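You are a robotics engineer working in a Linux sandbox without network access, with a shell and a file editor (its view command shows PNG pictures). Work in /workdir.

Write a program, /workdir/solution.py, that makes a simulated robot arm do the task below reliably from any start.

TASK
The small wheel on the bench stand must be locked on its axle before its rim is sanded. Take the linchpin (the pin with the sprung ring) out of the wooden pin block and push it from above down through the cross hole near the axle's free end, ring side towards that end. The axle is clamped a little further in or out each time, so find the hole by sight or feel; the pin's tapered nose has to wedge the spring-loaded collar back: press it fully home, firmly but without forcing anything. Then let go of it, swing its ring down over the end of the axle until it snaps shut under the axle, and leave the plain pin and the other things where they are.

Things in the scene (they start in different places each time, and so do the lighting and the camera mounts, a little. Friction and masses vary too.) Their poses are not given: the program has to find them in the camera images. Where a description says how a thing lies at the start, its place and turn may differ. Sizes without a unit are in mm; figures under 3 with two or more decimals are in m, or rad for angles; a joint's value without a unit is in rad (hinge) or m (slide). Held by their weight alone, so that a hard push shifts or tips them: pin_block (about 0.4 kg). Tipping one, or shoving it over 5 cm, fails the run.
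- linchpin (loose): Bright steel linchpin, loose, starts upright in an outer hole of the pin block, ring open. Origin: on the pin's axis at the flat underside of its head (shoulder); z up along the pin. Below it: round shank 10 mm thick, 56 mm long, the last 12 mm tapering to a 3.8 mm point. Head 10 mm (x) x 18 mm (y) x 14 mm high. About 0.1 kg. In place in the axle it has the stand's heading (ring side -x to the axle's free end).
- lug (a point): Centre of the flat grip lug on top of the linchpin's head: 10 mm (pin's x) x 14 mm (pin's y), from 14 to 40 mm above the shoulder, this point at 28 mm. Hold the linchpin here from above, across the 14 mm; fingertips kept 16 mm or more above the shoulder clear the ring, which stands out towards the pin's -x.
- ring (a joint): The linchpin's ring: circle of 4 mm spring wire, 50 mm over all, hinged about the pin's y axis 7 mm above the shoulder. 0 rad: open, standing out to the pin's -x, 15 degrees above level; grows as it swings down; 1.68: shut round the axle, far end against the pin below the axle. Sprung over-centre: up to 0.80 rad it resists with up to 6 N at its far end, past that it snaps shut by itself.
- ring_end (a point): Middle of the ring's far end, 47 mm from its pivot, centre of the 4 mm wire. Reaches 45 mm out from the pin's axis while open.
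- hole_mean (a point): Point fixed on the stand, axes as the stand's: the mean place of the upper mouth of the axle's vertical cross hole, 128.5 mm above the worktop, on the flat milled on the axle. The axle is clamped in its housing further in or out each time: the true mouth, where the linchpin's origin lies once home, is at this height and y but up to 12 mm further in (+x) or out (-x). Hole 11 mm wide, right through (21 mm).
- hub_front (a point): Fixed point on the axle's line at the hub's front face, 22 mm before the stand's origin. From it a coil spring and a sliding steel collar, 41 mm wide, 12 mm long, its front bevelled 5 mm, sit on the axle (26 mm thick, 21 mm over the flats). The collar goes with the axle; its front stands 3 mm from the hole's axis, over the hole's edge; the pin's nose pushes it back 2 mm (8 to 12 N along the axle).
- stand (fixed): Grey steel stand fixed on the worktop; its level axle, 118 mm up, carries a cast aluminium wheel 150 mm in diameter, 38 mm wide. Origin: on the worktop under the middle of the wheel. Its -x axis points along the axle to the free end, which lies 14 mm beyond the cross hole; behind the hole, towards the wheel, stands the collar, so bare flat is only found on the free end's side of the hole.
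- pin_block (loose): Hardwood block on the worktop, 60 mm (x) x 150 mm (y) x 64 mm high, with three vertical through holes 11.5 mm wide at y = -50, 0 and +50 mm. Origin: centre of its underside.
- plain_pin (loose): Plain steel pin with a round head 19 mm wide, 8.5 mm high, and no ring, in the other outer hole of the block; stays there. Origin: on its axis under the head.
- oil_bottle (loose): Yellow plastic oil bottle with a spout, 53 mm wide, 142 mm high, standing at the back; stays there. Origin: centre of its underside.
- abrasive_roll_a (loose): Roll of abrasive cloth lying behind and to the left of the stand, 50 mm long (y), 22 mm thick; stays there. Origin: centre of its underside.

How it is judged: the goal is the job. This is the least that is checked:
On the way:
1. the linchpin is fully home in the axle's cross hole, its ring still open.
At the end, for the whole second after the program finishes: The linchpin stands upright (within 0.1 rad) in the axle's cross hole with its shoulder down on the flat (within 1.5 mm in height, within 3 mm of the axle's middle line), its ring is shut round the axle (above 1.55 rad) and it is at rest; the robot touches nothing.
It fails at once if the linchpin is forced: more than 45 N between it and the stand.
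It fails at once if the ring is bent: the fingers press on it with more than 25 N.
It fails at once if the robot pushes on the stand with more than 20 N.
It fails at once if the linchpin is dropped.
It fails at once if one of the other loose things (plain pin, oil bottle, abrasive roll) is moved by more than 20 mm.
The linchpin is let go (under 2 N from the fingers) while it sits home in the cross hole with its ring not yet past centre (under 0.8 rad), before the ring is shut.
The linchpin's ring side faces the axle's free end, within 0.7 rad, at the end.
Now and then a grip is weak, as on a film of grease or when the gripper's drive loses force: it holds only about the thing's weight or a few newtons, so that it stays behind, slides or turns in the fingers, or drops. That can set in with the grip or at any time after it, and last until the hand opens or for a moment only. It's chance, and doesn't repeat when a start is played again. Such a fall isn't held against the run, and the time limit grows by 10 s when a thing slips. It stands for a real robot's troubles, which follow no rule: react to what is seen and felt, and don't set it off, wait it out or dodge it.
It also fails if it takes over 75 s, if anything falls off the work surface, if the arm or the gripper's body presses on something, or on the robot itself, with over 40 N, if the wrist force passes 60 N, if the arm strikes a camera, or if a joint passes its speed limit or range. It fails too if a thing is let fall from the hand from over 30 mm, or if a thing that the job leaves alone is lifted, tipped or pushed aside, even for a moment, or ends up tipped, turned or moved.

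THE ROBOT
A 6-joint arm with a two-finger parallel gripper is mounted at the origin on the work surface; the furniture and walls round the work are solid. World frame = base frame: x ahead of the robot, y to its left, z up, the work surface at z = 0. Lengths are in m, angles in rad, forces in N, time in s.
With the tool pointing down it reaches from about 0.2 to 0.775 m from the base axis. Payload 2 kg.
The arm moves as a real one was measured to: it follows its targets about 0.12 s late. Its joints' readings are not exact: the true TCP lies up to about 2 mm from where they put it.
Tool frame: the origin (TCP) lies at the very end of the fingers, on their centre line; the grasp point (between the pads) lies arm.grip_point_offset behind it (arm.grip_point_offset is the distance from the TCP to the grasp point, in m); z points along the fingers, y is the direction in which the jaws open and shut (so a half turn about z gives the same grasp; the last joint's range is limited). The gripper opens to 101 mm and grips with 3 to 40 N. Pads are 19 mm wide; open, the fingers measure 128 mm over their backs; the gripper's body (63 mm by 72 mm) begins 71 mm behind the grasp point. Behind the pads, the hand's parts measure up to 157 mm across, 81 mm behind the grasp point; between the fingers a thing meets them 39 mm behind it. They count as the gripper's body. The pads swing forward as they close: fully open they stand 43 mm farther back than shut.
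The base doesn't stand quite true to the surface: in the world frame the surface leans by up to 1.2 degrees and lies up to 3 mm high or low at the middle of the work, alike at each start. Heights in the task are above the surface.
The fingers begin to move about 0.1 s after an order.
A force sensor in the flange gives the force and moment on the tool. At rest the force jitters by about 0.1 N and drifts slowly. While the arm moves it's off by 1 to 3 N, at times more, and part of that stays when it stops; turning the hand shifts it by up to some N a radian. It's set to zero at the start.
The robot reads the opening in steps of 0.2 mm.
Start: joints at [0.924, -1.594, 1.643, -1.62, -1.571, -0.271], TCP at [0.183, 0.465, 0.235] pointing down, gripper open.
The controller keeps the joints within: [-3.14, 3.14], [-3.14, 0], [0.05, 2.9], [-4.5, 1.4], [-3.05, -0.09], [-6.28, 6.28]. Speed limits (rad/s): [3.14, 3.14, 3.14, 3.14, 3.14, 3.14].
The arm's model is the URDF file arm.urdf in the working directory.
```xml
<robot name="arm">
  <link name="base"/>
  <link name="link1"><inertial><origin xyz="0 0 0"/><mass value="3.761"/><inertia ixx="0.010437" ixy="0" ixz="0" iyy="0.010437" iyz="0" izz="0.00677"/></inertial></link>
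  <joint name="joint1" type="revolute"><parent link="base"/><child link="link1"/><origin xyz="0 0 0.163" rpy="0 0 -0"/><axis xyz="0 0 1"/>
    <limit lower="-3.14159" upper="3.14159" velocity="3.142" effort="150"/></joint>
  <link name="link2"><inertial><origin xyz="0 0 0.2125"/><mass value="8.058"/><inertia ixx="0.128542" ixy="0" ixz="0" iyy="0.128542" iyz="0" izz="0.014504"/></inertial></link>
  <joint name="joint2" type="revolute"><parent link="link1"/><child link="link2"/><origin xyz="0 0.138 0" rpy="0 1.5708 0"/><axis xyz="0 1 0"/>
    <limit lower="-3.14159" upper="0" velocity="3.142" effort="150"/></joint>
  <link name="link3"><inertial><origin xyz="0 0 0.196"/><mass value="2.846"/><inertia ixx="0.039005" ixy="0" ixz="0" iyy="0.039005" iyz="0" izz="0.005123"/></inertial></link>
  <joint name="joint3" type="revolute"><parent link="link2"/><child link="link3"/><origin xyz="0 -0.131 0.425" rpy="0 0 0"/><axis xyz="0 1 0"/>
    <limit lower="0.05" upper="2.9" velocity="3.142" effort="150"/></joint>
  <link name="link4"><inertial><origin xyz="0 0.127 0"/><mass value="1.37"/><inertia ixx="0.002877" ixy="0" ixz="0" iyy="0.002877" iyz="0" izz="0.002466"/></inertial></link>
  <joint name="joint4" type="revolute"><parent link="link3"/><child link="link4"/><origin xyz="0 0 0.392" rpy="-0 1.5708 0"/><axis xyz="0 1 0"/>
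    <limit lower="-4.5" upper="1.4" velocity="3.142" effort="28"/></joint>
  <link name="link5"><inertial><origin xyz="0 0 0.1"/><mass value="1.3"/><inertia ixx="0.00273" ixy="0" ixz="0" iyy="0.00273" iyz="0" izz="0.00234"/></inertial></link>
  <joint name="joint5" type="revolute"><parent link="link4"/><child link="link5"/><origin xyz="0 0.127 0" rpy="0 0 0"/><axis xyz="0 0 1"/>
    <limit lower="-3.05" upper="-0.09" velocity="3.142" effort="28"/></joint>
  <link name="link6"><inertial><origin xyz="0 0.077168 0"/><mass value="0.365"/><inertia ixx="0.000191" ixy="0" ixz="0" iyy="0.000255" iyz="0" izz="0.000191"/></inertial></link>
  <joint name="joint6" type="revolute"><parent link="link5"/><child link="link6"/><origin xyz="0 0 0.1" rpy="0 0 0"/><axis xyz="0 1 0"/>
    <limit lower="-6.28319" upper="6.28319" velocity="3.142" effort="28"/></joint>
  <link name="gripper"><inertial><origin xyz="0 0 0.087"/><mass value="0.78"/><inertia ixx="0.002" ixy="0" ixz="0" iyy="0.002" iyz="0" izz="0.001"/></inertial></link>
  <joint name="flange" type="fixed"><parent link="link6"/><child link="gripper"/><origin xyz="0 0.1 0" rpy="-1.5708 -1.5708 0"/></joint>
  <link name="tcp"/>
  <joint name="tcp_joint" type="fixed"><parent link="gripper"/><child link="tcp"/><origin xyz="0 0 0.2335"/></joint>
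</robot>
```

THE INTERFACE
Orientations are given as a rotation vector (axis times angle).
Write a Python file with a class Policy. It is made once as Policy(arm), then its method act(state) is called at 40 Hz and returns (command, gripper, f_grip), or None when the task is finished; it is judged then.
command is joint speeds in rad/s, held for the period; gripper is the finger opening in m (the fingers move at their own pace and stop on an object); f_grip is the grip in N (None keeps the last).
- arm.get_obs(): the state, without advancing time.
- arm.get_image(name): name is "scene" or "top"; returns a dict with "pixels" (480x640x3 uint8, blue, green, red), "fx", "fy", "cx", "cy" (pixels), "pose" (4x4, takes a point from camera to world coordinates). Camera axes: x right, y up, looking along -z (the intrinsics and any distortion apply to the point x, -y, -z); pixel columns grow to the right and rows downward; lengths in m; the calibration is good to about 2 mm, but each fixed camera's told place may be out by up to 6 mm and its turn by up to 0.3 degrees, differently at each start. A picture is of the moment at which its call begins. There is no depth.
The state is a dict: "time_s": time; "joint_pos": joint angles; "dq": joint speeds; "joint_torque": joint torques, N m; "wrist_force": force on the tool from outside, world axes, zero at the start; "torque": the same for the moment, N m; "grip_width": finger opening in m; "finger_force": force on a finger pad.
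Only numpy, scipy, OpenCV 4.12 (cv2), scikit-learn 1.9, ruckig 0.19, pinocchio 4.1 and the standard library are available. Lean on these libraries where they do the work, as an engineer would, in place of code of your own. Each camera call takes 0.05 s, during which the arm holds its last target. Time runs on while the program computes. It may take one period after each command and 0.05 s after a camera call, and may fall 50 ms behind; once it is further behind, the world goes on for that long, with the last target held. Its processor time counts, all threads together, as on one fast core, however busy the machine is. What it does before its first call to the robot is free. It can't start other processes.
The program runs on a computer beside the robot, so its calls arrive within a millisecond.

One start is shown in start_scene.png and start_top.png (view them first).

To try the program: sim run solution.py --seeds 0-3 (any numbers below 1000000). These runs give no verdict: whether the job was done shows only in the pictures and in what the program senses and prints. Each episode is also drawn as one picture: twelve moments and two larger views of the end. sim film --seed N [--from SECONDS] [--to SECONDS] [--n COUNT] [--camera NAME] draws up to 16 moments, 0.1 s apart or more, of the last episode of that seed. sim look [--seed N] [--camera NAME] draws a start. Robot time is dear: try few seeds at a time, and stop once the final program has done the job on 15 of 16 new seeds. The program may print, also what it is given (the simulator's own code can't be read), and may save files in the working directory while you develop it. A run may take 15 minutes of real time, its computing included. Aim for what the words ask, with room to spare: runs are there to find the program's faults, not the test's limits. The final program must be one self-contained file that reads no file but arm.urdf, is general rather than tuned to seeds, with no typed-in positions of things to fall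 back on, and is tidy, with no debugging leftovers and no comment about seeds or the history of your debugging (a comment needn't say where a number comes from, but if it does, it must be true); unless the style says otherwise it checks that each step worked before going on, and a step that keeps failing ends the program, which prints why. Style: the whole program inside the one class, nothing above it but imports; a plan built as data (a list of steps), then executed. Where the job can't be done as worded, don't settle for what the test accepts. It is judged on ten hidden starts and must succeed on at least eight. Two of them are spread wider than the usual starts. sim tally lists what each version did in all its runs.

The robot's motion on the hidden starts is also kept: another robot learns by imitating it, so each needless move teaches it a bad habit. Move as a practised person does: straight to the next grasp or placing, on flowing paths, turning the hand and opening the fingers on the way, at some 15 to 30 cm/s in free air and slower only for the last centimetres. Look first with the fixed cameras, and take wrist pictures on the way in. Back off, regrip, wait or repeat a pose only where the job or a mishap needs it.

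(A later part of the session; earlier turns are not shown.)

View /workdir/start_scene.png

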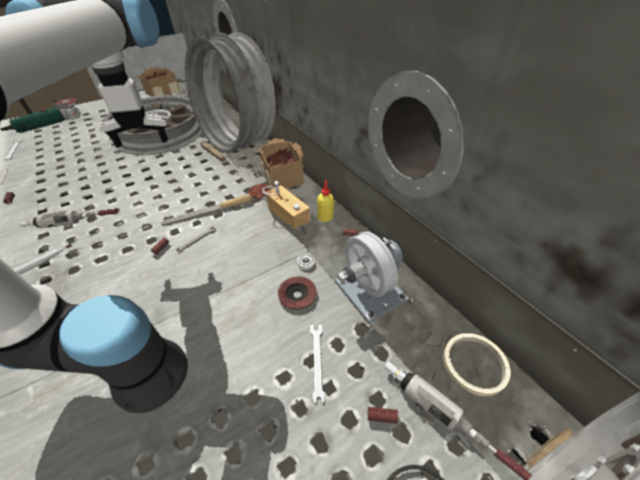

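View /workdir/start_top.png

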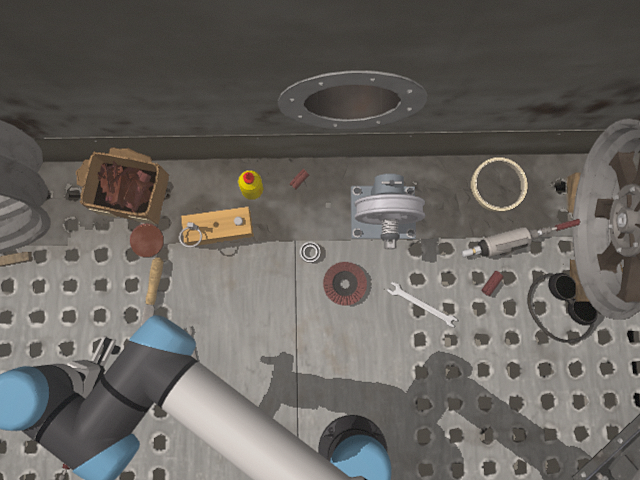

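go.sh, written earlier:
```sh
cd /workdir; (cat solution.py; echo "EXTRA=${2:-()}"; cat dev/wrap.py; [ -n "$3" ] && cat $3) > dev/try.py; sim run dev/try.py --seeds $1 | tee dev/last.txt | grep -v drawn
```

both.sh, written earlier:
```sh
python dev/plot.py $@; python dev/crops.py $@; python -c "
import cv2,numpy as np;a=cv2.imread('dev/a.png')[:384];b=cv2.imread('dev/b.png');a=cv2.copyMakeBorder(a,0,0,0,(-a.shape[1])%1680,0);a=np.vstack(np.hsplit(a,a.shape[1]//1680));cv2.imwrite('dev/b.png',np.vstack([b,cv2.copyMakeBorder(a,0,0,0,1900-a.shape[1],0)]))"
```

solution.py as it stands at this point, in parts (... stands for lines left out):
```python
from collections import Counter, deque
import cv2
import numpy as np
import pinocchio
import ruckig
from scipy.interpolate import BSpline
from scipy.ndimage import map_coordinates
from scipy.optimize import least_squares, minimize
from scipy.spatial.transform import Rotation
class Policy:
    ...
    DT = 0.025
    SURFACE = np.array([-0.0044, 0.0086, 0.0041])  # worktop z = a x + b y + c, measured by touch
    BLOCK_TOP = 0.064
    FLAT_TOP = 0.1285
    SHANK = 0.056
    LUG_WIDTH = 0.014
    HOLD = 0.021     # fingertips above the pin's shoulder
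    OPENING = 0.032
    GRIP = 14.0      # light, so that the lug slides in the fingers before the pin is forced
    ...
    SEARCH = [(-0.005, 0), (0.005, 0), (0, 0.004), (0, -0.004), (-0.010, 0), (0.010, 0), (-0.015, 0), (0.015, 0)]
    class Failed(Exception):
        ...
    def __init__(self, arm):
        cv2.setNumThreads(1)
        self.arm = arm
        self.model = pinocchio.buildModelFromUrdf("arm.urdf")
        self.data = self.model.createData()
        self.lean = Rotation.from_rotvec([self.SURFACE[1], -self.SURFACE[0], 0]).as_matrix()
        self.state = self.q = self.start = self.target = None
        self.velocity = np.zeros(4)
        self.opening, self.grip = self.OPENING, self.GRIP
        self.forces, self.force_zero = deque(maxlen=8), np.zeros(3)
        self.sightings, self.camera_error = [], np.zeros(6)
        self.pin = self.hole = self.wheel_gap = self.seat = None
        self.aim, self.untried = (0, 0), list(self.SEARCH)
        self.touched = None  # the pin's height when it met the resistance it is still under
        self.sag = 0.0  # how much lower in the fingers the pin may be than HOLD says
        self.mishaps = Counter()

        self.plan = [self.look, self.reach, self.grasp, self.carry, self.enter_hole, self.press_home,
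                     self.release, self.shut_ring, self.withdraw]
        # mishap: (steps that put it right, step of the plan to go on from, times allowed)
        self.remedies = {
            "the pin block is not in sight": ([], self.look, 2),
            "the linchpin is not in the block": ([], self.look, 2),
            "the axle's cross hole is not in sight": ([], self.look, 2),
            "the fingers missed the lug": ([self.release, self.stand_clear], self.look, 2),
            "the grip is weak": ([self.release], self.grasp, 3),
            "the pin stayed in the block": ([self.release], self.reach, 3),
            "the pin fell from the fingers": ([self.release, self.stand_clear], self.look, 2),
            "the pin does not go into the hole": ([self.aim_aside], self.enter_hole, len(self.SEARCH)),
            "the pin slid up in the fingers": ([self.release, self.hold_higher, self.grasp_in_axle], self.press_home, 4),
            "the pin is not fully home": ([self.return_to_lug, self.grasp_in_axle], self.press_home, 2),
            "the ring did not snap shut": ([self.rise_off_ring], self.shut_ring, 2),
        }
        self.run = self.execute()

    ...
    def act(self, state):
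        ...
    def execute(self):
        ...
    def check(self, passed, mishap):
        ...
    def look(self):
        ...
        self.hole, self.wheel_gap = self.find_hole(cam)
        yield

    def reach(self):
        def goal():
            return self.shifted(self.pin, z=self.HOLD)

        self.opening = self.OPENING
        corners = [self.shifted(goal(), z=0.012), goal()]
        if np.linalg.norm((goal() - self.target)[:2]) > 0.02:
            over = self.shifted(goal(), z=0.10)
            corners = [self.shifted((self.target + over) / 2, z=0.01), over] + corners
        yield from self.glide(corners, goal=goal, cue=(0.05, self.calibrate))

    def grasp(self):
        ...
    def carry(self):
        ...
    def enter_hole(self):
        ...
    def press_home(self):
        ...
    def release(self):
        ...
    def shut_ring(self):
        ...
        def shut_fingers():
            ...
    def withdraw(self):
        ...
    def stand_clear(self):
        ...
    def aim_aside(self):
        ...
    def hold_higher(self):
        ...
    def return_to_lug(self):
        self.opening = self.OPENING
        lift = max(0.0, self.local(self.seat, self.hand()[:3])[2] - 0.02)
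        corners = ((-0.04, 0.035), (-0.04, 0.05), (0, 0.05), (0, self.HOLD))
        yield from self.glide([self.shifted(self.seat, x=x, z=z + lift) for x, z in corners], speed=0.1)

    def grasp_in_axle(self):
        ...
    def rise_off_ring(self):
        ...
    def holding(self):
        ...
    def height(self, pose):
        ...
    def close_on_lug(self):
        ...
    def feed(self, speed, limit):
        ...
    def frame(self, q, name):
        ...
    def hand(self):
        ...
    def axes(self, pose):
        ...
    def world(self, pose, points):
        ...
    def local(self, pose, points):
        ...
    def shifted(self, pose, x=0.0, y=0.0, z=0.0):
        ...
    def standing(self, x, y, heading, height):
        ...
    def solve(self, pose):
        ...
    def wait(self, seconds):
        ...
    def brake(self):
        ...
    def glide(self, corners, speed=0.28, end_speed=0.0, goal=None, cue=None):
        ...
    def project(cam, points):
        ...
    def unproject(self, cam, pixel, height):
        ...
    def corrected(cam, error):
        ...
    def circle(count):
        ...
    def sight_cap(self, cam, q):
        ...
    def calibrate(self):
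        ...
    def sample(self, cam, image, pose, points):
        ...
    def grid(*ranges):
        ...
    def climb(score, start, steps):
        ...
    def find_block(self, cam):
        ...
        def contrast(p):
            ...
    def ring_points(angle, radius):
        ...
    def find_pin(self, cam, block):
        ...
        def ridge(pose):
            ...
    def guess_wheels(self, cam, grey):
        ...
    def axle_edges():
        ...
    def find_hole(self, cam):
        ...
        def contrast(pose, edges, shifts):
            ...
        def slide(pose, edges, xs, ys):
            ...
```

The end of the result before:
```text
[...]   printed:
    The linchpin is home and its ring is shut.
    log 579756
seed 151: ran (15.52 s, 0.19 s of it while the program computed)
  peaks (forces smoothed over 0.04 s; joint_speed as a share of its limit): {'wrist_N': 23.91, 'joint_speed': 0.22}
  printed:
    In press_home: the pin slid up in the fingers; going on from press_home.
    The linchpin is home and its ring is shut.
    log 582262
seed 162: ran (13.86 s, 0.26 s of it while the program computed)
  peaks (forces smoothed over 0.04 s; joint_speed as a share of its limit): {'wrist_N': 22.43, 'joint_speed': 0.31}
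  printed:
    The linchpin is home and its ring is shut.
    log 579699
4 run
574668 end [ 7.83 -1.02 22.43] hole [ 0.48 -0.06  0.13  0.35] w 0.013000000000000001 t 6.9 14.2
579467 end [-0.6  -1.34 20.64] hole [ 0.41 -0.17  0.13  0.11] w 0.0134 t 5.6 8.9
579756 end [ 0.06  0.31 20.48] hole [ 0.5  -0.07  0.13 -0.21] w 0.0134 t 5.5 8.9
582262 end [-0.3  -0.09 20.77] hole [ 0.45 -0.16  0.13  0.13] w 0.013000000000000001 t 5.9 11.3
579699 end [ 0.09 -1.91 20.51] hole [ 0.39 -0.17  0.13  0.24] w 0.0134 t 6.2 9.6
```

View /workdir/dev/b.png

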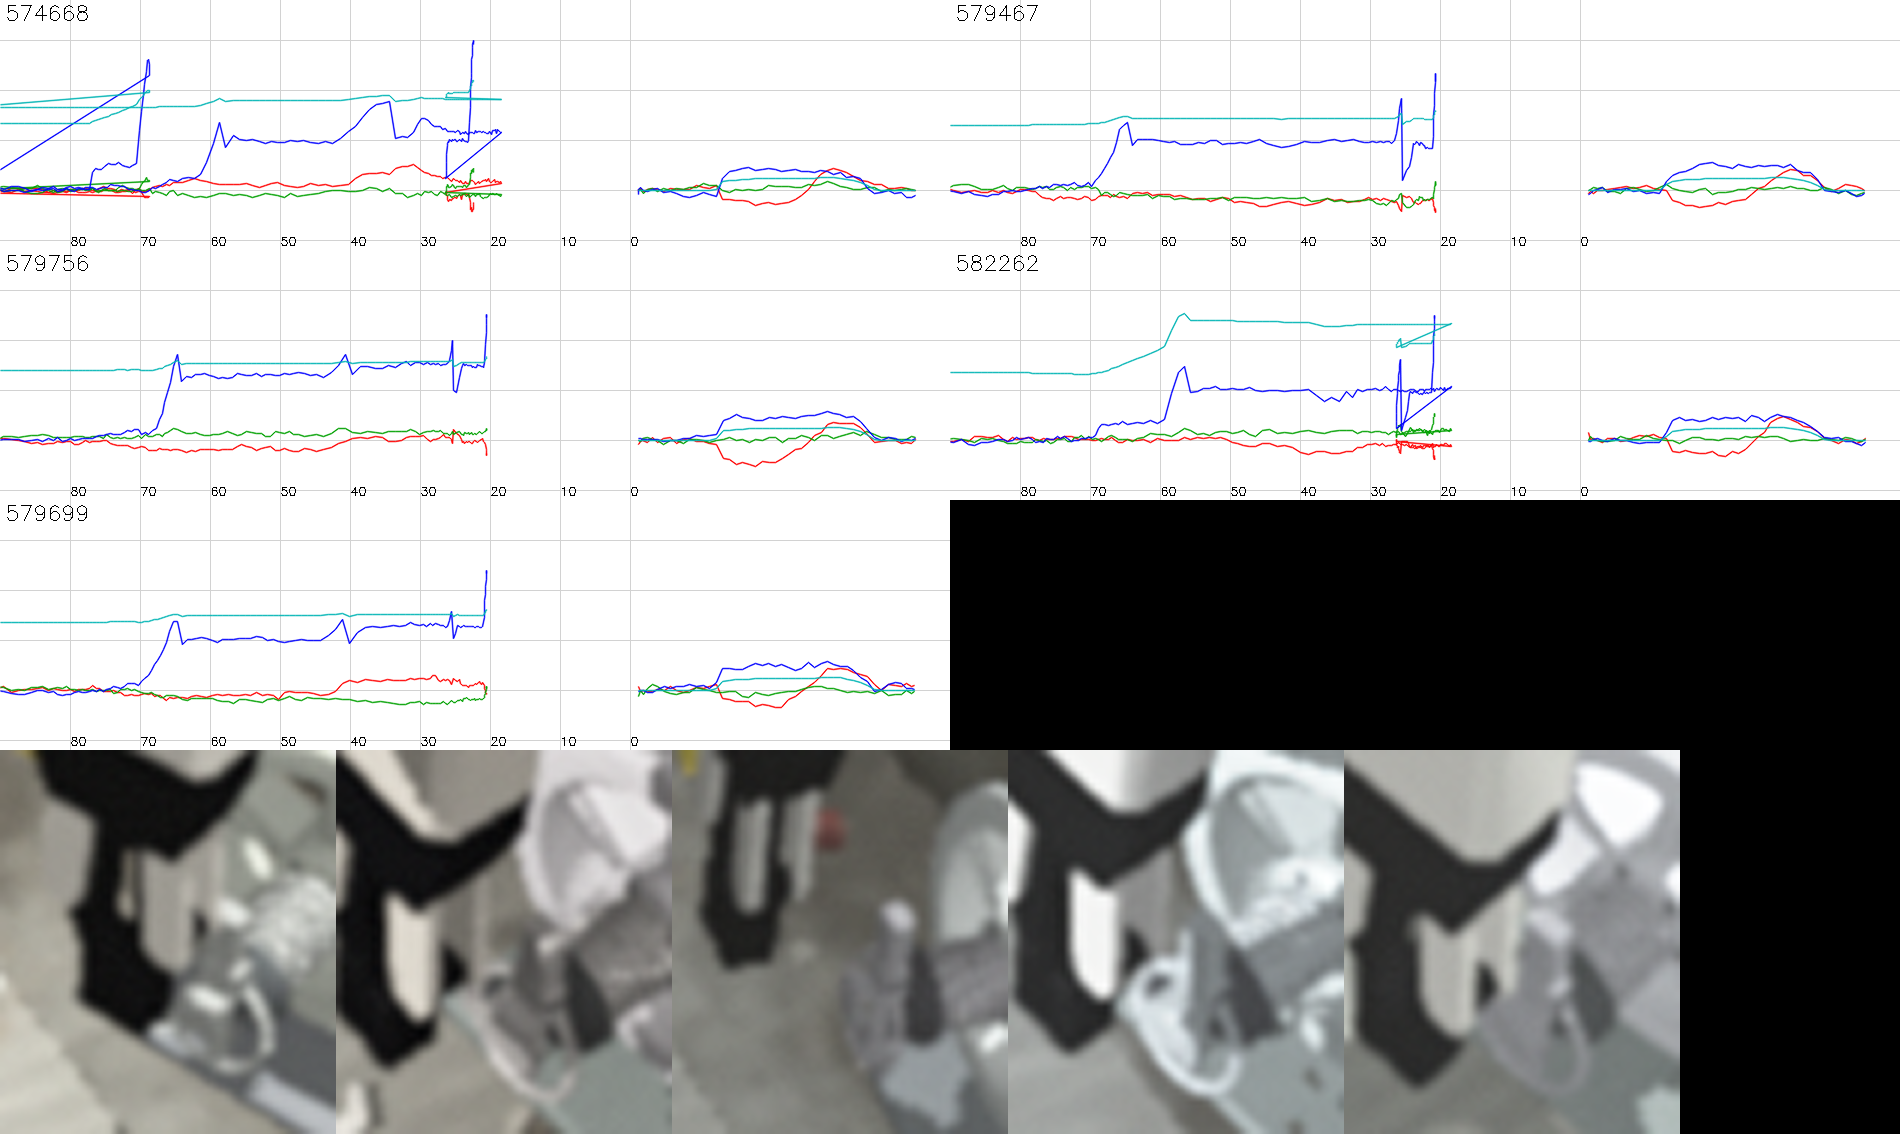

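```bash
cd /workdir; awk 'length>125{print FILENAME":"FNR": "length}' solution.py; sed -n '/- motion/,$p' solution.py
```

```text
solution.py:466: 128
solution.py:530: 128
solution.py:540: 137
solution.py:545: 138
    # ------------------------------------------------------------------ motion

    def frame(self, q, name):
        pinocchio.framesForwardKinematics(self.model, self.data, q)
        return self.data.oMf[self.model.getFrameId(name)].homogeneous

    def hand(self):
        tcp = self.frame(self.state["joint_pos"], "tcp")
        return np.r_[tcp[:3, 3], np.arctan2(tcp[1, 0], tcp[0, 0])]

    def axes(self, pose):
        c, s = np.cos(pose[3]), np.sin(pose[3])
        return self.lean @ np.array([[c, -s, 0], [s, c, 0], [0, 0, 1]])

    def world(self, pose, points):
        return points @ self.axes(pose).T + pose[:3]

    def local(self, pose, points):
        return (points - pose[:3]) @ self.axes(pose)

    def shifted(self, pose, x=0.0, y=0.0, z=0.0):
        return np.r_[self.world(pose, np.array([x, y, z])), pose[3]]

    def standing(self, x, y, heading, height):
        return np.array([x, y, self.SURFACE @ [x, y, 1] + height, heading])

    def solve(self, pose):
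        """Joint angles that put the hand, pointing at the worktop, at the pose."""
        turn = self.axes(pose) @ np.diag([1, -1, -1])
        q = self.q.copy()
        for _ in range(3):
            tcp = self.frame(q, "tcp")
            error = np.r_[pose[:3] - tcp[:3, 3], pinocchio.log3(turn @ tcp[:3, :3].T)]
            jacobian = pinocchio.computeFrameJacobian(
                self.model, self.data, q, self.model.getFrameId("tcp"), pinocchio.LOCAL_WORLD_ALIGNED)
            q += np.linalg.solve(jacobian, error)
        return q

    def wait(self, seconds):
        for _ in range(round(seconds / self.DT)):
            yield

    def brake(self):
        while np.linalg.norm(self.velocity[:3]) > 0.065:
            self.target = self.target + self.velocity * self.DT * (1 - 0.04 / np.linalg.norm(self.velocity[:3]))
            yield
        yield

    def glide(self, corners, speed=0.28, end_speed=0.0, goal=None, cue=None):
        """Follows a spline that rounds the corners and ends on the last.

        `goal` gives the latest estimate of that end; `cue` is (distance left, action to take there).
        """
        points = np.array([self.target, *corners])
        knots = np.r_[0, 0, np.linspace(0, 1, len(points) - 1), 1, 1]
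        path = BSpline(knots, points, 2)(np.linspace(0, 1, 300))
        arc = np.r_[0, np.cumsum(np.linalg.norm(np.diff(path, axis=0) * [1, 1, 1, 0.09], axis=1))]
        course = (points[1] - points[0])[:3]
        pace = self.velocity[:3] @ course / (np.linalg.norm(course) + 1e-9)
        limits, timing = ruckig.InputParameter(1), ruckig.Trajectory(1)
        limits.current_position, limits.target_position = [0.0], [arc[-1]]
        limits.current_velocity, limits.target_velocity = [np.clip(pace, 0, speed)], [end_speed]
        limits.max_velocity, limits.max_acceleration, limits.max_jerk = [speed], [0.6], [4.0]
        ruckig.Ruckig(1).calculate(limits, timing)
        drift, ticks = np.zeros(4), int(np.ceil(timing.duration / self.DT))
        for tick in range(1, ticks + 1):
            done = timing.at_time(timing.duration * tick / ticks)[0][0]
            if goal:
                drift += (goal() - points[-1] - drift) * max(0.25, 1 / (ticks + 1 - tick))
            self.target = np.array([np.interp(done, arc, column) for column in path.T]) + drift
            yield
            if cue and arc[-1] - done < cue[0]:
                cue[1]()
                cue = None

    # ------------------------------------------------------------------ camera calibration

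    @staticmethod
    def project(cam, points):
        p = (points - cam["pose"][:3, 3]) @ cam["pose"][:3, :3]
        return np.stack([cam["cx"] - cam["fx"] * p[..., 0] / p[..., 2],
                         cam["cy"] + cam["fy"] * p[..., 1] / p[..., 2]], axis=-1)

    def unproject(self, cam, pixel, height):
        """The point seen at the pixel that lies at this height above the worktop."""
        eye = cam["pose"][:3, 3]
        ray = cam["pose"][:3, :3] @ [(pixel[0] - cam["cx"]) / cam["fx"], (cam["cy"] - pixel[1]) / cam["fy"], -1]
        normal = np.r_[-self.SURFACE[:2], 1]
        return eye + ray * (self.SURFACE[2] + height - normal @ eye) / (normal @ ray)

    @staticmethod
    def corrected(cam, error):
        """The camera moved by error[:3] mm and turned by error[3:] mrad."""
        pose = cam["pose"].copy()
        pose[:3, 3] += error[:3] / 1000
        pose[:3, :3] = cv2.Rodrigues(error[3:] / 1000)[0] @ pose[:3, :3]
        return dict(cam, pose=pose)

    @staticmethod
    def circle(count):
        angles = np.linspace(0, 2 * np.pi, count, endpoint=False)
        return np.c_[np.cos(angles), np.sin(angles)]

    def sight_cap(self, cam, q):
        """Finds the wrist's blue cap: (its place by the joints, its pixel), or None."""
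        normals = self.circle(72)
        c, s = normals.T
        rim = np.c_[0.0361 * c, np.full_like(c, -0.0461), 0.1 + 0.0361 * s]
        skirt = np.c_[0.0391 * c, -0.0231 + 0.0152 * s + 0.0018 * (c * c - s * s), 0.1 + 0.0391 * s]
        link = self.frame(q, "link5")
        points = np.r_[rim, skirt] @ link[:3, :3].T + link[:3, 3]
        outline = self.project(cam, points)
        middle = outline.mean(axis=0)
        blue = cv2.subtract(cam["pixels"][..., 0], cam["pixels"][..., 2], dtype=cv2.CV_32F)
        radii = np.arange(0.25, 0.8, 0.004) * np.ptp(outline[:, 1])
        rays = middle + normals[:, None] * radii[:, None]
        edge = []
        for normal, profile in zip(normals, map_coordinates(blue, [rays[..., 1], rays[..., 0]], order=1, cval=np.nan)):
            i = np.argmax(profile < 25)
            fall = profile[max(i - 8, 0):i + 7]
            if len(fall) == 15 and np.isfinite(fall).all() and fall[0] - fall[-1] > 22:
                inside = np.clip((fall - fall[-1]) / (fall[0] - fall[-1]), 0, 1).sum() - 0.5
                edge.append(middle + normal * (radii[i - 8] + inside * (radii[1] - radii[0])))
        if len(edge) < 30:
            return None
        beyond = np.array(edge) @ normals.T - (outline @ normals.T).max(axis=0)
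        fit = least_squares(lambda shift: (beyond - normals @ shift).max(axis=1), [0.0, 0.0], loss="soft_l1", f_scale=0.3)
        if np.median(np.abs(fit.fun)) > 0.5:
            return None
        place = points.mean(axis=0)
        return place, self.project(cam, place) + fit.x

    def calibrate(self):
        """Takes a top picture, corrects the camera's pose by the wrist seen in it, and with it the things found."""
        q = self.arm.get_obs()["joint_pos"]
        told = self.arm.get_image("top")
        before = self.corrected(told, self.camera_error)
        sighting = self.sight_cap(before, q)
        if sighting:
            self.sightings.append(sighting)
            places, pixels = map(np.array, zip(*self.sightings))
            self.camera_error = least_squares(
                lambda e: np.r_[(self.project(self.corrected(told, e), places) - pixels).ravel() / 0.3, e / 3],
                self.camera_error, method="lm").x
        cam = self.corrected(told, self.camera_error)
        for pose, height in ((self.pin, self.BLOCK_TOP), (self.hole, self.FLAT_TOP)):
            if pose is not None:
                pose[:3] = self.unproject(cam, self.project(before, pose[:3]), height)
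        return cam

    # ------------------------------------------------------------------ finding things

    def sample(self, cam, image, pose, points):
        pixels = self.project(cam, self.world(pose, points))
        return map_coordinates(image, [pixels[..., 1], pixels[..., 0]], order=1, mode="nearest")

    @staticmethod
    def grid(*ranges):
        return np.stack(np.meshgrid(*ranges, indexing="ij"), axis=-1).reshape(-1, len(ranges))

    @staticmethod
    def climb(score, start, steps):
        """The nearest maximum of the score, and the score there."""
        n = len(start)
        options = dict(initial_simplex=np.r_[np.zeros((1, n)), np.eye(n)], xatol=0.05, fatol=np.inf)
        best = minimize(lambda u: -score(start + u * steps), np.zeros(n), method="Nelder-Mead", options=options)
        return start + best.x * steps, -best.fun

    def find_block(self, cam):
        """Pose of the block's top face, from the edges of its wood colour."""
        wood = cv2.subtract(cam["pixels"][..., 2], cam["pixels"][..., 0], dtype=cv2.CV_32F)
        wood = cv2.GaussianBlur(wood, (0, 0), 0.6)
        hsv = cv2.cvtColor(cam["pixels"], cv2.COLOR_BGR2HSV)
        masks = [cv2.morphologyEx(cv2.inRange(hsv, (9, 70, value), (31, 190, 255)), cv2.MORPH_CLOSE, np.ones((3, 3)))
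                 for value in (90, 115, 150)]
        t = np.linspace(-0.9, 0.9, 25)
        inner, outer = (np.r_[self.grid([-0.03 - d, 0.03 + d], 0.075 * t, [0]),
                              self.grid(0.03 * t, [-0.075 - d, 0.075 + d], [0]),
                              np.c_[(0.00575 - d) * self.circle(16), np.zeros(16)]] for d in (-0.0015, 0.0015))

        def contrast(p):
            pose = self.standing(*p, self.BLOCK_TOP)
            return np.mean(self.sample(cam, wood, pose, inner) - self.sample(cam, wood, pose, outer))

        fits = []
        for contour in (c for mask in masks for c in cv2.findContours(mask, cv2.RETR_EXTERNAL, cv2.CHAIN_APPROX_SIMPLE)[0]):
            if 900 < cv2.contourArea(contour) < 4500:
                box = np.array([self.unproject(cam, p, self.BLOCK_TOP)[:2] for p in cv2.boxPoints(cv2.minAreaRect(contour))])
                short = min(box[1] - box[0], box[2] - box[1], key=np.linalg.norm)
                fits.append(self.climb(contrast, np.r_[box.mean(axis=0), np.arctan2(short[1], short[0])], [0.003, 0.003, 0.04]))
        best, score = max(fits, key=lambda fit: fit[1], default=(None, 0))
        self.check(score > 18, "the pin block is not in sight")
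        return self.standing(*best, self.BLOCK_TOP)

    @staticmethod
    def ring_points(angle, radius):
        around = np.linspace(-2.3, 2.3, 40)
        out, rise = 0.024 + radius * np.cos(around), np.radians(15) - angle
        return np.c_[-out * np.cos(rise), radius * np.sin(around), 0.007 + out * np.sin(rise)]

    def find_pin(self, cam, block):
        """Pose of the linchpin: the outer hole, and the heading, at which a bright ring shows."""
        blue = cam["pixels"][..., 0].astype(np.float32)
        rings = np.array([self.ring_points(0, radius) for radius in (0.023, 0.0185, 0.0275)])

        def ridge(pose):
            wire, inside, outside = self.sample(cam, blue, pose, rings)
            return np.mean(np.clip(wire - np.maximum(inside, outside), -20, 80))

        holes = [self.shifted(block, y=y)[:3] for y in (-0.05, 0.05)]
        pose = max((np.r_[hole, heading] for hole in holes for heading in np.arange(-np.pi, np.pi, 0.04)), key=ridge)
        self.check(ridge(pose) > 10, "the linchpin is not in the block")
        return pose

    def guess_wheels(self, cam, grey):
        """Likely (x, y, heading) of the stand: its wheel's tread is a bright band with darker ground behind."""
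        xs, ys, patch = np.arange(0.2, 0.84, 0.004), np.arange(-0.52, 0.52, 0.004), np.arange(-22, 23) * 0.004
        plan = self.sample(cam, grey, self.standing(0, 0, 0, 0.185), self.grid(xs, ys, [0])).reshape(len(xs), -1)
        headings, matches = np.arange(-1.2, 1.3, 0.15), []
        for heading in headings:
            x, y, _ = self.local(np.r_[0, 0, 0, heading], self.grid(patch, patch, [0])).T.reshape(3, len(patch), -1)
            tread = np.clip((0.021 - abs(x)) / 0.004, 0, 1) * np.clip((0.08 - abs(y)) / 0.03, 0, 1)
            mask = (x > -0.03) & (x < 0.04) & (abs(y) < 0.085)
            matches.append(cv2.matchTemplate(plan, np.float32(tread), cv2.TM_CCOEFF_NORMED, mask=np.float32(mask)))
        matches = np.nan_to_num(matches, posinf=0)
        match = matches.max(axis=0)
        peaks = np.argwhere(match == cv2.dilate(match, np.ones((9, 9))))
        return [(np.array([xs[i + 22], ys[j + 22], headings[matches[:, i, j].argmax()]]), match[i, j])
                for i, j in sorted(peaks, key=lambda p: -match[tuple(p)])[:6]]

    @staticmethod
    def axle_edges():
        """Points on the bright side and on the dark side of the edges round the hole, in its frame."""
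        t, gap = np.linspace(-1, 1, 12), 0.0013
        one, zero = np.ones_like(t), np.zeros_like(t)
        sides = []
        for d in (gap, -gap):
            sides.append([
                np.c_[0.007 * t - 0.006, (0.0077 - d) * one, zero],                       # flat, left
                np.c_[0.007 * t - 0.006, (d - 0.0077) * one, zero],                       # flat, right
                np.c_[(d - 0.014) * one, 0.006 * t, zero],                                # flat, end
                np.c_[-(0.0055 + d) * np.cos(t), (0.0055 + d) * np.sin(t), zero],         # hole
                np.c_[(0.015 + d) * one, 0.0205 * np.sin(0.7 * t), 0.0205 * np.cos(0.7 * t) - 0.0105],  # collar, back
                np.c_[0.0115 + 0.003 * t, (0.0205 + d) * one, -0.0105 * one],             # collar, left
                np.c_[0.0115 + 0.003 * t, -(0.0205 + d) * one, -0.0105 * one],            # collar, right
            ])
        return np.reshape(sides, (2, -1, 3))

    def find_hole(self, cam):
        """Pose of the cross hole's mouth, and its distance from the wheel's middle."""
        grey = cv2.cvtColor(cam["pixels"], cv2.COLOR_BGR2GRAY).astype(np.float32)
        axle = self.axle_edges()
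        around = np.linspace(-1, 1, 31)
        rim = np.array([np.c_[np.full(31, x), 0.075 * np.sin(around), 0.075 * np.cos(around) - 0.0105] for x in (0.017, 0.021)])

        def contrast(pose, edges, shifts):
            """How clearly the edges show, for each (x, y) shift of them in the pose's frame."""
            shifts = np.atleast_2d(shifts) @ np.eye(2, 3)
            bright, dark = self.sample(cam, grey, pose, edges[:, None] + shifts[:, None])
            return np.tanh(4 * (bright - dark) / (bright + dark + 1)).mean(axis=1)

        def slide(pose, edges, xs, ys):
            shifts = self.grid(xs, ys)
            shift, seen = self.climb(lambda s: contrast(pose, edges, s)[0], shifts[contrast(pose, edges, shifts).argmax()], [0.0007] * 2)
            return self.shifted(pose, *shift), seen

        fits = []
        for guess, likeness in self.guess_wheels(cam, grey):
            hole, _ = slide(self.standing(*guess, self.FLAT_TOP), axle, np.arange(-0.096, -0.054, 0.002), np.arange(-0.026, 0.027, 0.002))
            gaps, headings = self.grid(np.arange(0.058, 0.092, 0.002), [0]), guess[2] + np.arange(-0.3, 0.31, 0.03)
            seen = np.array([contrast(np.r_[hole[:3], heading], rim, gaps) for heading in headings])
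            i, j = np.unravel_index(seen.argmax(), seen.shape)
            (heading, gap), wheel_seen = self.climb(lambda p: contrast(np.r_[hole[:3], p[0]], rim, [p[1], 0])[0],
                                                    np.array([headings[i], gaps[j, 0]]), [0.015, 0.001])
            hole, axle_seen = slide(np.r_[hole[:3], heading], axle, [0], [0])
            fits.append((likeness * axle_seen * wheel_seen, hole, gap))
        quality, hole, gap = max(fits, key=lambda fit: fit[0])
        self.check(quality > 0.1, "the axle's cross hole is not in sight")
        return hole, gap
```

```bash
cd /workdir; python - <<'E'
s=open('solution.py').read()
def R(a,b):
    global s
    assert a in s,a
    s=s.replace(a,b)
R('''        for contour in (c for mask in masks for c in cv2.findContours(mask, cv2.RETR_EXTERNAL, cv2.CHAIN_APPROX_SIMPLE)[0]):
            if 900 < cv2.contourArea(contour) < 4500:
                box = np.array([self.unproject(cam, p, self.BLOCK_TOP)[:2] for p in cv2.boxPoints(cv2.minAreaRect(contour))])
                short = min(box[1] - box[0], box[2] - box[1], key=np.linalg.norm)
                fits.append(self.climb(contrast, np.r_[box.mean(axis=0), np.arctan2(short[1], short[0])], [0.003, 0.003, 0.04]))
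''','''        for contour in contours:
            if 900 < cv2.contourArea(contour) < 4500:
                corners = cv2.boxPoints(cv2.minAreaRect(contour))
                box = np.array([self.unproject(cam, corner, self.BLOCK_TOP)[:2] for corner in corners])
                short = min(box[1] - box[0], box[2] - box[1], key=np.linalg.norm)
                guess = np.r_[box.mean(axis=0), np.arctan2(short[1], short[0])]
                fits.append(self.climb(contrast, guess, [0.003, 0.003, 0.04]))
''')
R('''        masks = [cv2.morphologyEx(cv2.inRange(hsv, (9, 70, value), (31, 190, 255)), cv2.MORPH_CLOSE, np.ones((3, 3)))
                 for value in (90, 115, 150)]
''','''        contours = []
        for darkest in (90, 115, 150):
            mask = cv2.morphologyEx(cv2.inRange(hsv, (9, 70, darkest), (31, 190, 255)), cv2.MORPH_CLOSE, np.ones((3, 3)))
            contours += cv2.findContours(mask, cv2.RETR_EXTERNAL, cv2.CHAIN_APPROX_SIMPLE)[0]
''')
R('''    def ring_points(angle, radius):
        around = np.linspace(-2.3, 2.3, 40)
        out, rise = 0.024 + radius * np.cos(around), np.radians(15) - angle
''','''    def ring_points(radius):
        """An arc about the open ring's centre, in the pin's frame."""
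        around = np.linspace(-2.3, 2.3, 40)
        out, rise = 0.024 + radius * np.cos(around), np.radians(15)
''')
R("self.ring_points(0, radius)","self.ring_points(radius)")
R('''        rim = np.array([np.c_[np.full(31, x), 0.075 * np.sin(around), 0.075 * np.cos(around) - 0.0105] for x in (0.017, 0.021)])
''','''        arc = np.c_[np.zeros(31), 0.075 * np.sin(around), 0.075 * np.cos(around) - 0.0105]
        rim = np.array([arc + [0.017, 0, 0], arc + [0.021, 0, 0]])  # either side of the wheel's back edge
''')
R('''        def slide(pose, edges, xs, ys):
            shifts = self.grid(xs, ys)
            shift, seen = self.climb(lambda s: contrast(pose, edges, s)[0], shifts[contrast(pose, edges, shifts).argmax()], [0.0007] * 2)
''','''        def fit_axle(pose, shifts):
            start = shifts[contrast(pose, axle, shifts).argmax()]
            shift, seen = self.climb(lambda s: contrast(pose, axle, s)[0], start, [0.0007, 0.0007])
''')
R('''        fits = []
        for guess, likeness''','''        fits = []
        before_wheel = self.grid(np.arange(-0.096, -0.054, 0.002), np.arange(-0.026, 0.027, 0.002))
        for guess, likeness''')
R("slide(self.standing(*guess, self.FLAT_TOP), axle, np.arange(-0.096, -0.054, 0.002), np.arange(-0.026, 0.027, 0.002))","fit_axle(self.standing(*guess, self.FLAT_TOP), before_wheel)")
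R("slide(np.r_[hole[:3], heading], axle, [0], [0])","fit_axle(np.r_[hole[:3], heading], np.zeros((1, 2)))")
R('''Likely (x, y, heading) of the stand: its wheel's tread is a bright band with darker ground behind.''','''Likely (x, y, heading) of the stand, with scores: the wheel's tread is a bright band on darker ground.''')
R('''        c, s = normals.T
''','''        c, s = normals.T
        # The cap's outline is the hull of its top rim and its slanted skirt, as fitted to pictures (link5's frame).
''')
R('''        self.opening = self.OPENING
        corners = [self.shifted(goal''','''        def sight_wrist():
            self.calibrate()
            self.check(self.sightings, "the camera does not see the wrist")

        self.opening = self.OPENING
        corners = [self.shifted(goal''')
R("cue=(0.05, self.calibrate)","cue=(0.05, sight_wrist)")
R('''            "the fingers missed the lug":''','''            "the camera does not see the wrist": ([], self.reach, 2),
            "the fingers missed the lug":''')
R("(1 - 0.04 / np","(1 - 0.04 / np")
R('''    def brake(self):
''','''    def brake(self):
        """Slows an interrupted motion to a stop."""
''')
R('''        arc = np.r_[0, np.cumsum(''','''        # A radian of turn counts as 9 cm of path, which keeps the wrist's speed down.
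        arc = np.r_[0, np.cumsum(''')
open('solution.py','w').write(s)
E
cat > dev/sum.sh <<'E'
K=$(awk '/log/{print $2}' dev/last.txt); sh dev/both.sh $K
E
sh dev/go.sh 1000-1007 '("x",)' | grep -v printed; sh dev/sum.sh
```

View /workdir/dev/b.png

```text
seed 1000: ran (14.85 s, 0.3 s of it while the program computed)
  peaks (forces smoothed over 0.04 s; joint_speed as a share of its limit): {'wrist_N': 23.38, 'joint_speed': 0.23}
    In press_home: the pin slid up in the fingers; going on from press_home.
    The linchpin is home and its ring is shut.
    log 596439
seed 1001: ran (13.26 s, 0.21 s of it while the program computed)
  peaks (forces smoothed over 0.04 s; joint_speed as a share of its limit): {'wrist_N': 21.98, 'joint_speed': 0.28}
    The linchpin is home and its ring is shut.
    log 594487
seed 1002: ran (13.6 s, 0.38 s of it while the program computed)
  peaks (forces smoothed over 0.04 s; joint_speed as a share of its limit): {'wrist_N': 23.42, 'joint_speed': 0.3}
    The linchpin is home and its ring is shut.
    log 594477
seed 1003: ran (13.27 s, 0.28 s of it while the program computed)
  peaks (forces smoothed over 0.04 s; joint_speed as a share of its limit): {'wrist_N': 23.4, 'joint_speed': 0.31}
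    The linchpin is home and its ring is shut.
    log 593270
seed 1004: ran (15.12 s, 0.32 s of it while the program computed)
  peaks (forces smoothed over 0.04 s; joint_speed as a share of its limit): {'wrist_N': 23.43, 'joint_speed': 0.29}
    In carry: the pin stayed in the block; going on from reach.
    The linchpin is home and its ring is shut.
    log 599186
seed 1005: ran (13.53 s, 0.21 s of it while the program computed)
  peaks (forces smoothed over 0.04 s; joint_speed as a share of its limit): {'wrist_N': 22.2, 'joint_speed': 0.32}
    The linchpin is home and its ring is shut.
    log 598480
seed 1006: ran (13.1 s, 0.28 s of it while the program computed)
  peaks (forces smoothed over 0.04 s; joint_speed as a share of its limit): {'wrist_N': 23.11, 'joint_speed': 0.22}
    The linchpin is home and its ring is shut.
    log 598060
seed 1007: ran (12.57 s, 0.27 s of it while the program computed)
  peaks (forces smoothed over 0.04 s; joint_speed as a share of its limit): {'wrist_N': 23.99, 'joint_speed': 0.23}
    The linchpin is home and its ring is shut.
    log 599637
8 run
596439 end [ 1.32 -1.24 20.71] hole [ 0.43 -0.09  0.13 -0.27] w 0.013000000000000001 t 5.2 10.6
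594487 end [ 0.2  -2.02 20.7 ] hole [ 0.49 -0.22  0.13  0.27] w 0.0134 t 5.7 9.0
594477 end [ 0.46 -0.34 20.57] hole [ 0.47 -0.17  0.13 -0.08] w 0.0134 t 5.9 9.3
593270 end [ 0.04 -0.99 20.69] hole [ 0.44 -0.2   0.13  0.12] w 0.0134 t 5.7 9.0
599186 end [-0.12 -1.   20.67] hole [ 0.45 -0.15  0.13 -0.11] w 0.0134 t 7.4 10.9
598480 end [-0.09 -1.   20.64] hole [ 0.47 -0.13  0.13  0.1 ] w 0.0134 t 5.9 9.3
598060 end [-0.4   0.24 20.62] hole [ 0.45 -0.15  0.13 -0.22] w 0.0134 t 5.5 8.8
599637 end [ 0.03 -0.11 20.54] hole [ 0.44 -0.06  0.13 -0.25] w 0.0134 t 5.0 8.3
```

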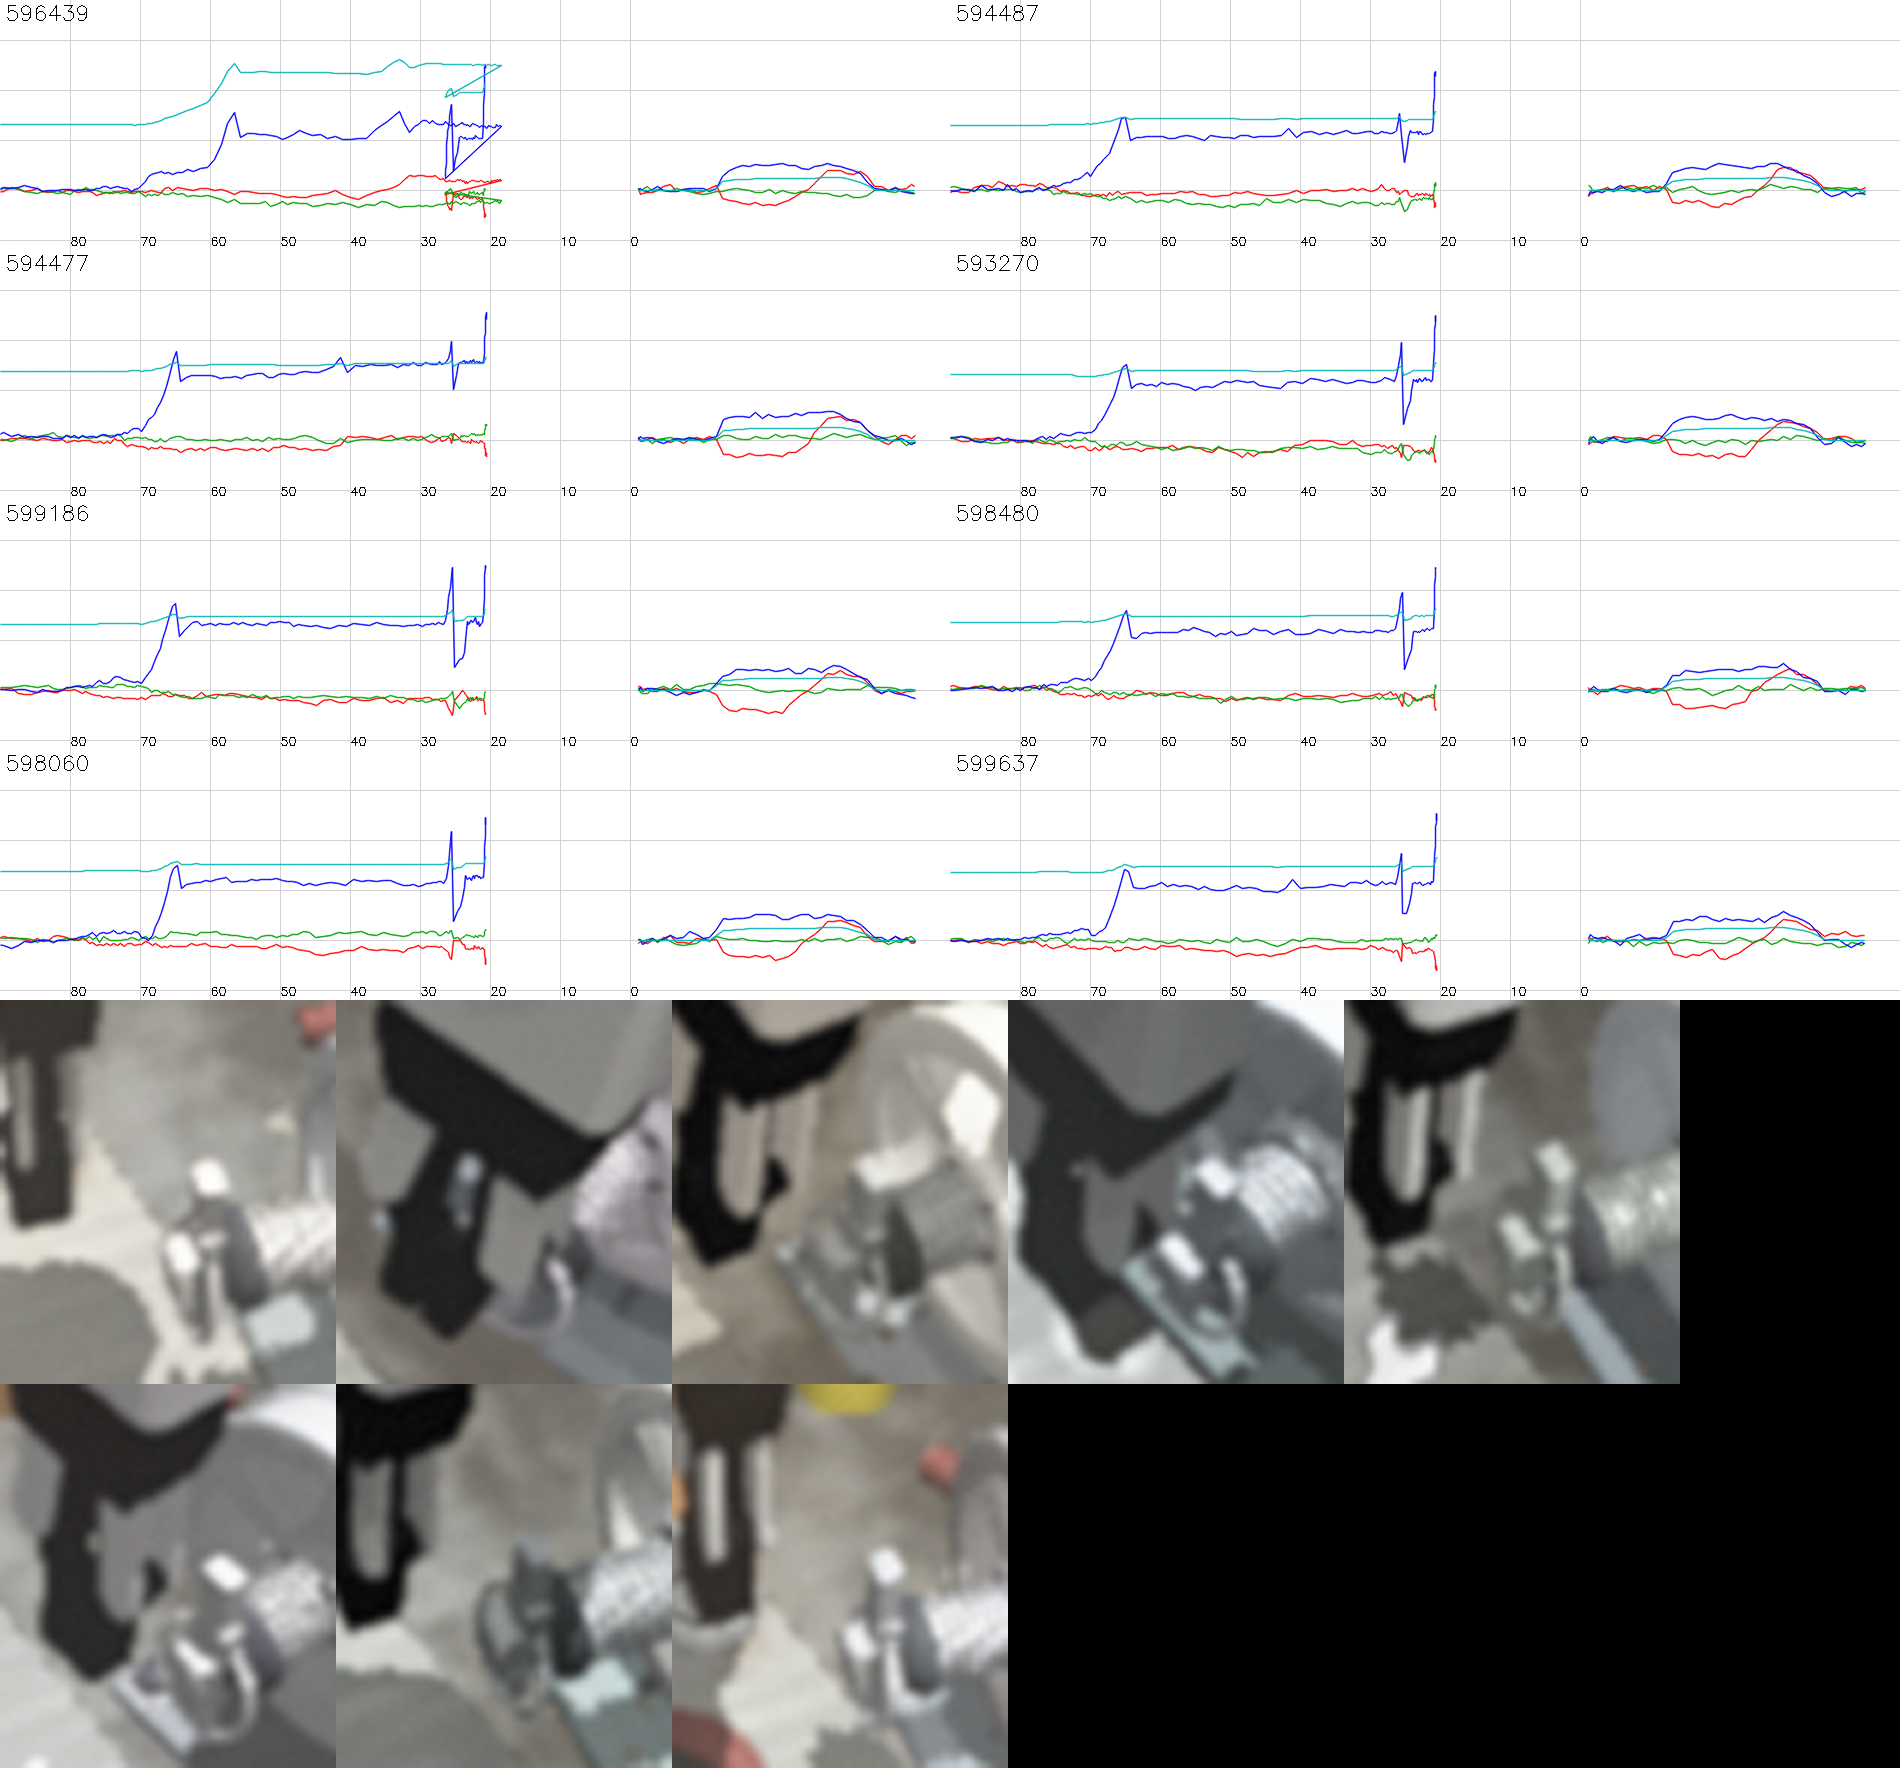

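```bash
cd /workdir; cat > dev/bias.py <<'E'
import sys,pickle,glob,numpy as np
sys.path.insert(0,'.'); from solution import Policy
np.set_printoptions(precision=2,suppress=True)
P=Policy(None);A=[];b=[];S=[]
for k in sys.argv[1:]:
    log,pics=pickle.load(open('dev/runs/%s.pkl'%k,'rb'));h=log[-1]['hole'];p=log[-1]['pin']
    L=[l for l in log if l['stage']=='insert'];e=P.local(h,L[-1]['hand'][:3])*1e3
    c=pics[0][2];cc=P.corrected(c,log[-1]['err']);S.append((h[:3]-P.unproject(c,P.project(cc,h[:3]),.1285))[:2]*1e3)
    G=[l for l in log if l['stage'] in('grasp',)];i=log.index(G[-1]) if 0 else max(j for j,l in enumerate(log) if l['stage']=='grasp')
    F=np.array([l['wrist_force'] for l in log[i-8:i+8]]);F=(F-F[:4].mean(0))@P.axes(p)
    print(k,h[[0,1,3]],p[3].round(2),e,S[-1],'graspFy',F[np.abs(F[:,1]).argmax(),1].round(1))
    A.append([-np.sin(h[3]),np.cos(h[3]),h[1]+.1]);b.append(e[1])
A=np.array(A);b=np.array(b)
for n in (2,3):
    x,r,*_=np.linalg.lstsq(A[:,:n],b);print(x,np.sqrt(r/len(b)),np.sqrt(np.diag(np.linalg.inv(A[:,:n].T@A[:,:n]))*r/len(b)))
print(np.mean(S,0),np.std(S,0)/len(S)**.5)
E
python dev/bias.py 0 1 2 3 4 5 579467 579756 582262 579699 $(awk '/log/{print $2}' dev/last.txt)
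```

```text
0 [ 0.5  -0.12 -0.38] -0.22 [-0.18 -0.45 20.61] [-3.28  0.76] graspFy 0.8
1 [ 0.48 -0.06  0.34] -0.46 [-0.25 -1.05 20.76] [ 5.21 -6.4 ] graspFy -1.6
2 [ 0.45 -0.1   0.09] -0.02 [-0.36 -0.36 20.56] [-0.62  4.6 ] graspFy 1.3
3 [ 0.52 -0.09 -0.32] -0.62 [ 0.32 -0.47 20.67] [ 7.99 -1.55] graspFy -1.1
4 [ 0.51 -0.04 -0.17] -0.66 [ 0.04 -0.65 20.62] [2.14 0.68] graspFy 2.6
5 [ 0.49 -0.08 -0.29] -0.7 [ 1.69 -0.6  18.7 ] [-5.06 -0.33] graspFy -1.4
579467 [ 0.41 -0.17  0.11] 0.42 [-0.6  -1.34 20.64] [1.25 5.97] graspFy 0.5
579756 [ 0.5  -0.07 -0.21] -0.06 [ 0.06  0.31 20.48] [ 2.99 -2.46] graspFy 1.6
582262 [ 0.45 -0.16  0.13] 0.3 [-0.3  -0.09 20.77] [ 3.11 -2.82] graspFy 1.2
579699 [ 0.39 -0.17  0.24] -0.38 [ 0.09 -1.91 20.51] [ 6.1  -2.42] graspFy -1.7
596439 [ 0.43 -0.09 -0.27] 0.46 [ 1.32 -1.24 20.71] [-2.73 -0.2 ] graspFy -0.6
594487 [ 0.49 -0.22  0.27] -0.22 [ 0.2  -2.02 20.7 ] [0.38 8.54] graspFy -0.5
594477 [ 0.47 -0.17 -0.08] -0.66 [ 0.46 -0.34 20.57] [-4.4   5.93] graspFy 2.3
593270 [ 0.44 -0.2   0.12] -0.3 [ 0.04 -0.99 20.69] [-0.62 -3.42] graspFy 1.9
599186 [ 0.45 -0.15 -0.11] -0.46 [-0.12 -1.   20.67] [3.97 8.23] graspFy -1.4
598480 [ 0.47 -0.13  0.1 ] -0.5 [-0.09 -1.   20.64] [5.01 7.52] graspFy 2.9
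598060 [ 0.45 -0.15 -0.22] 0.3 [-0.4   0.24 20.62] [ 0.3  -0.88] graspFy 1.2
599637 [ 0.44 -0.06 -0.25] -0.02 [ 0.03 -0.11 20.54] [1.44 2.98] graspFy 0.8
[ 1.65 -0.82] [0.53] [0.57 0.13]
[ 1.35 -0.74  2.65] [0.51] [0.64 0.15 2.72]
[1.29 1.37] [0.84 1.03]
```

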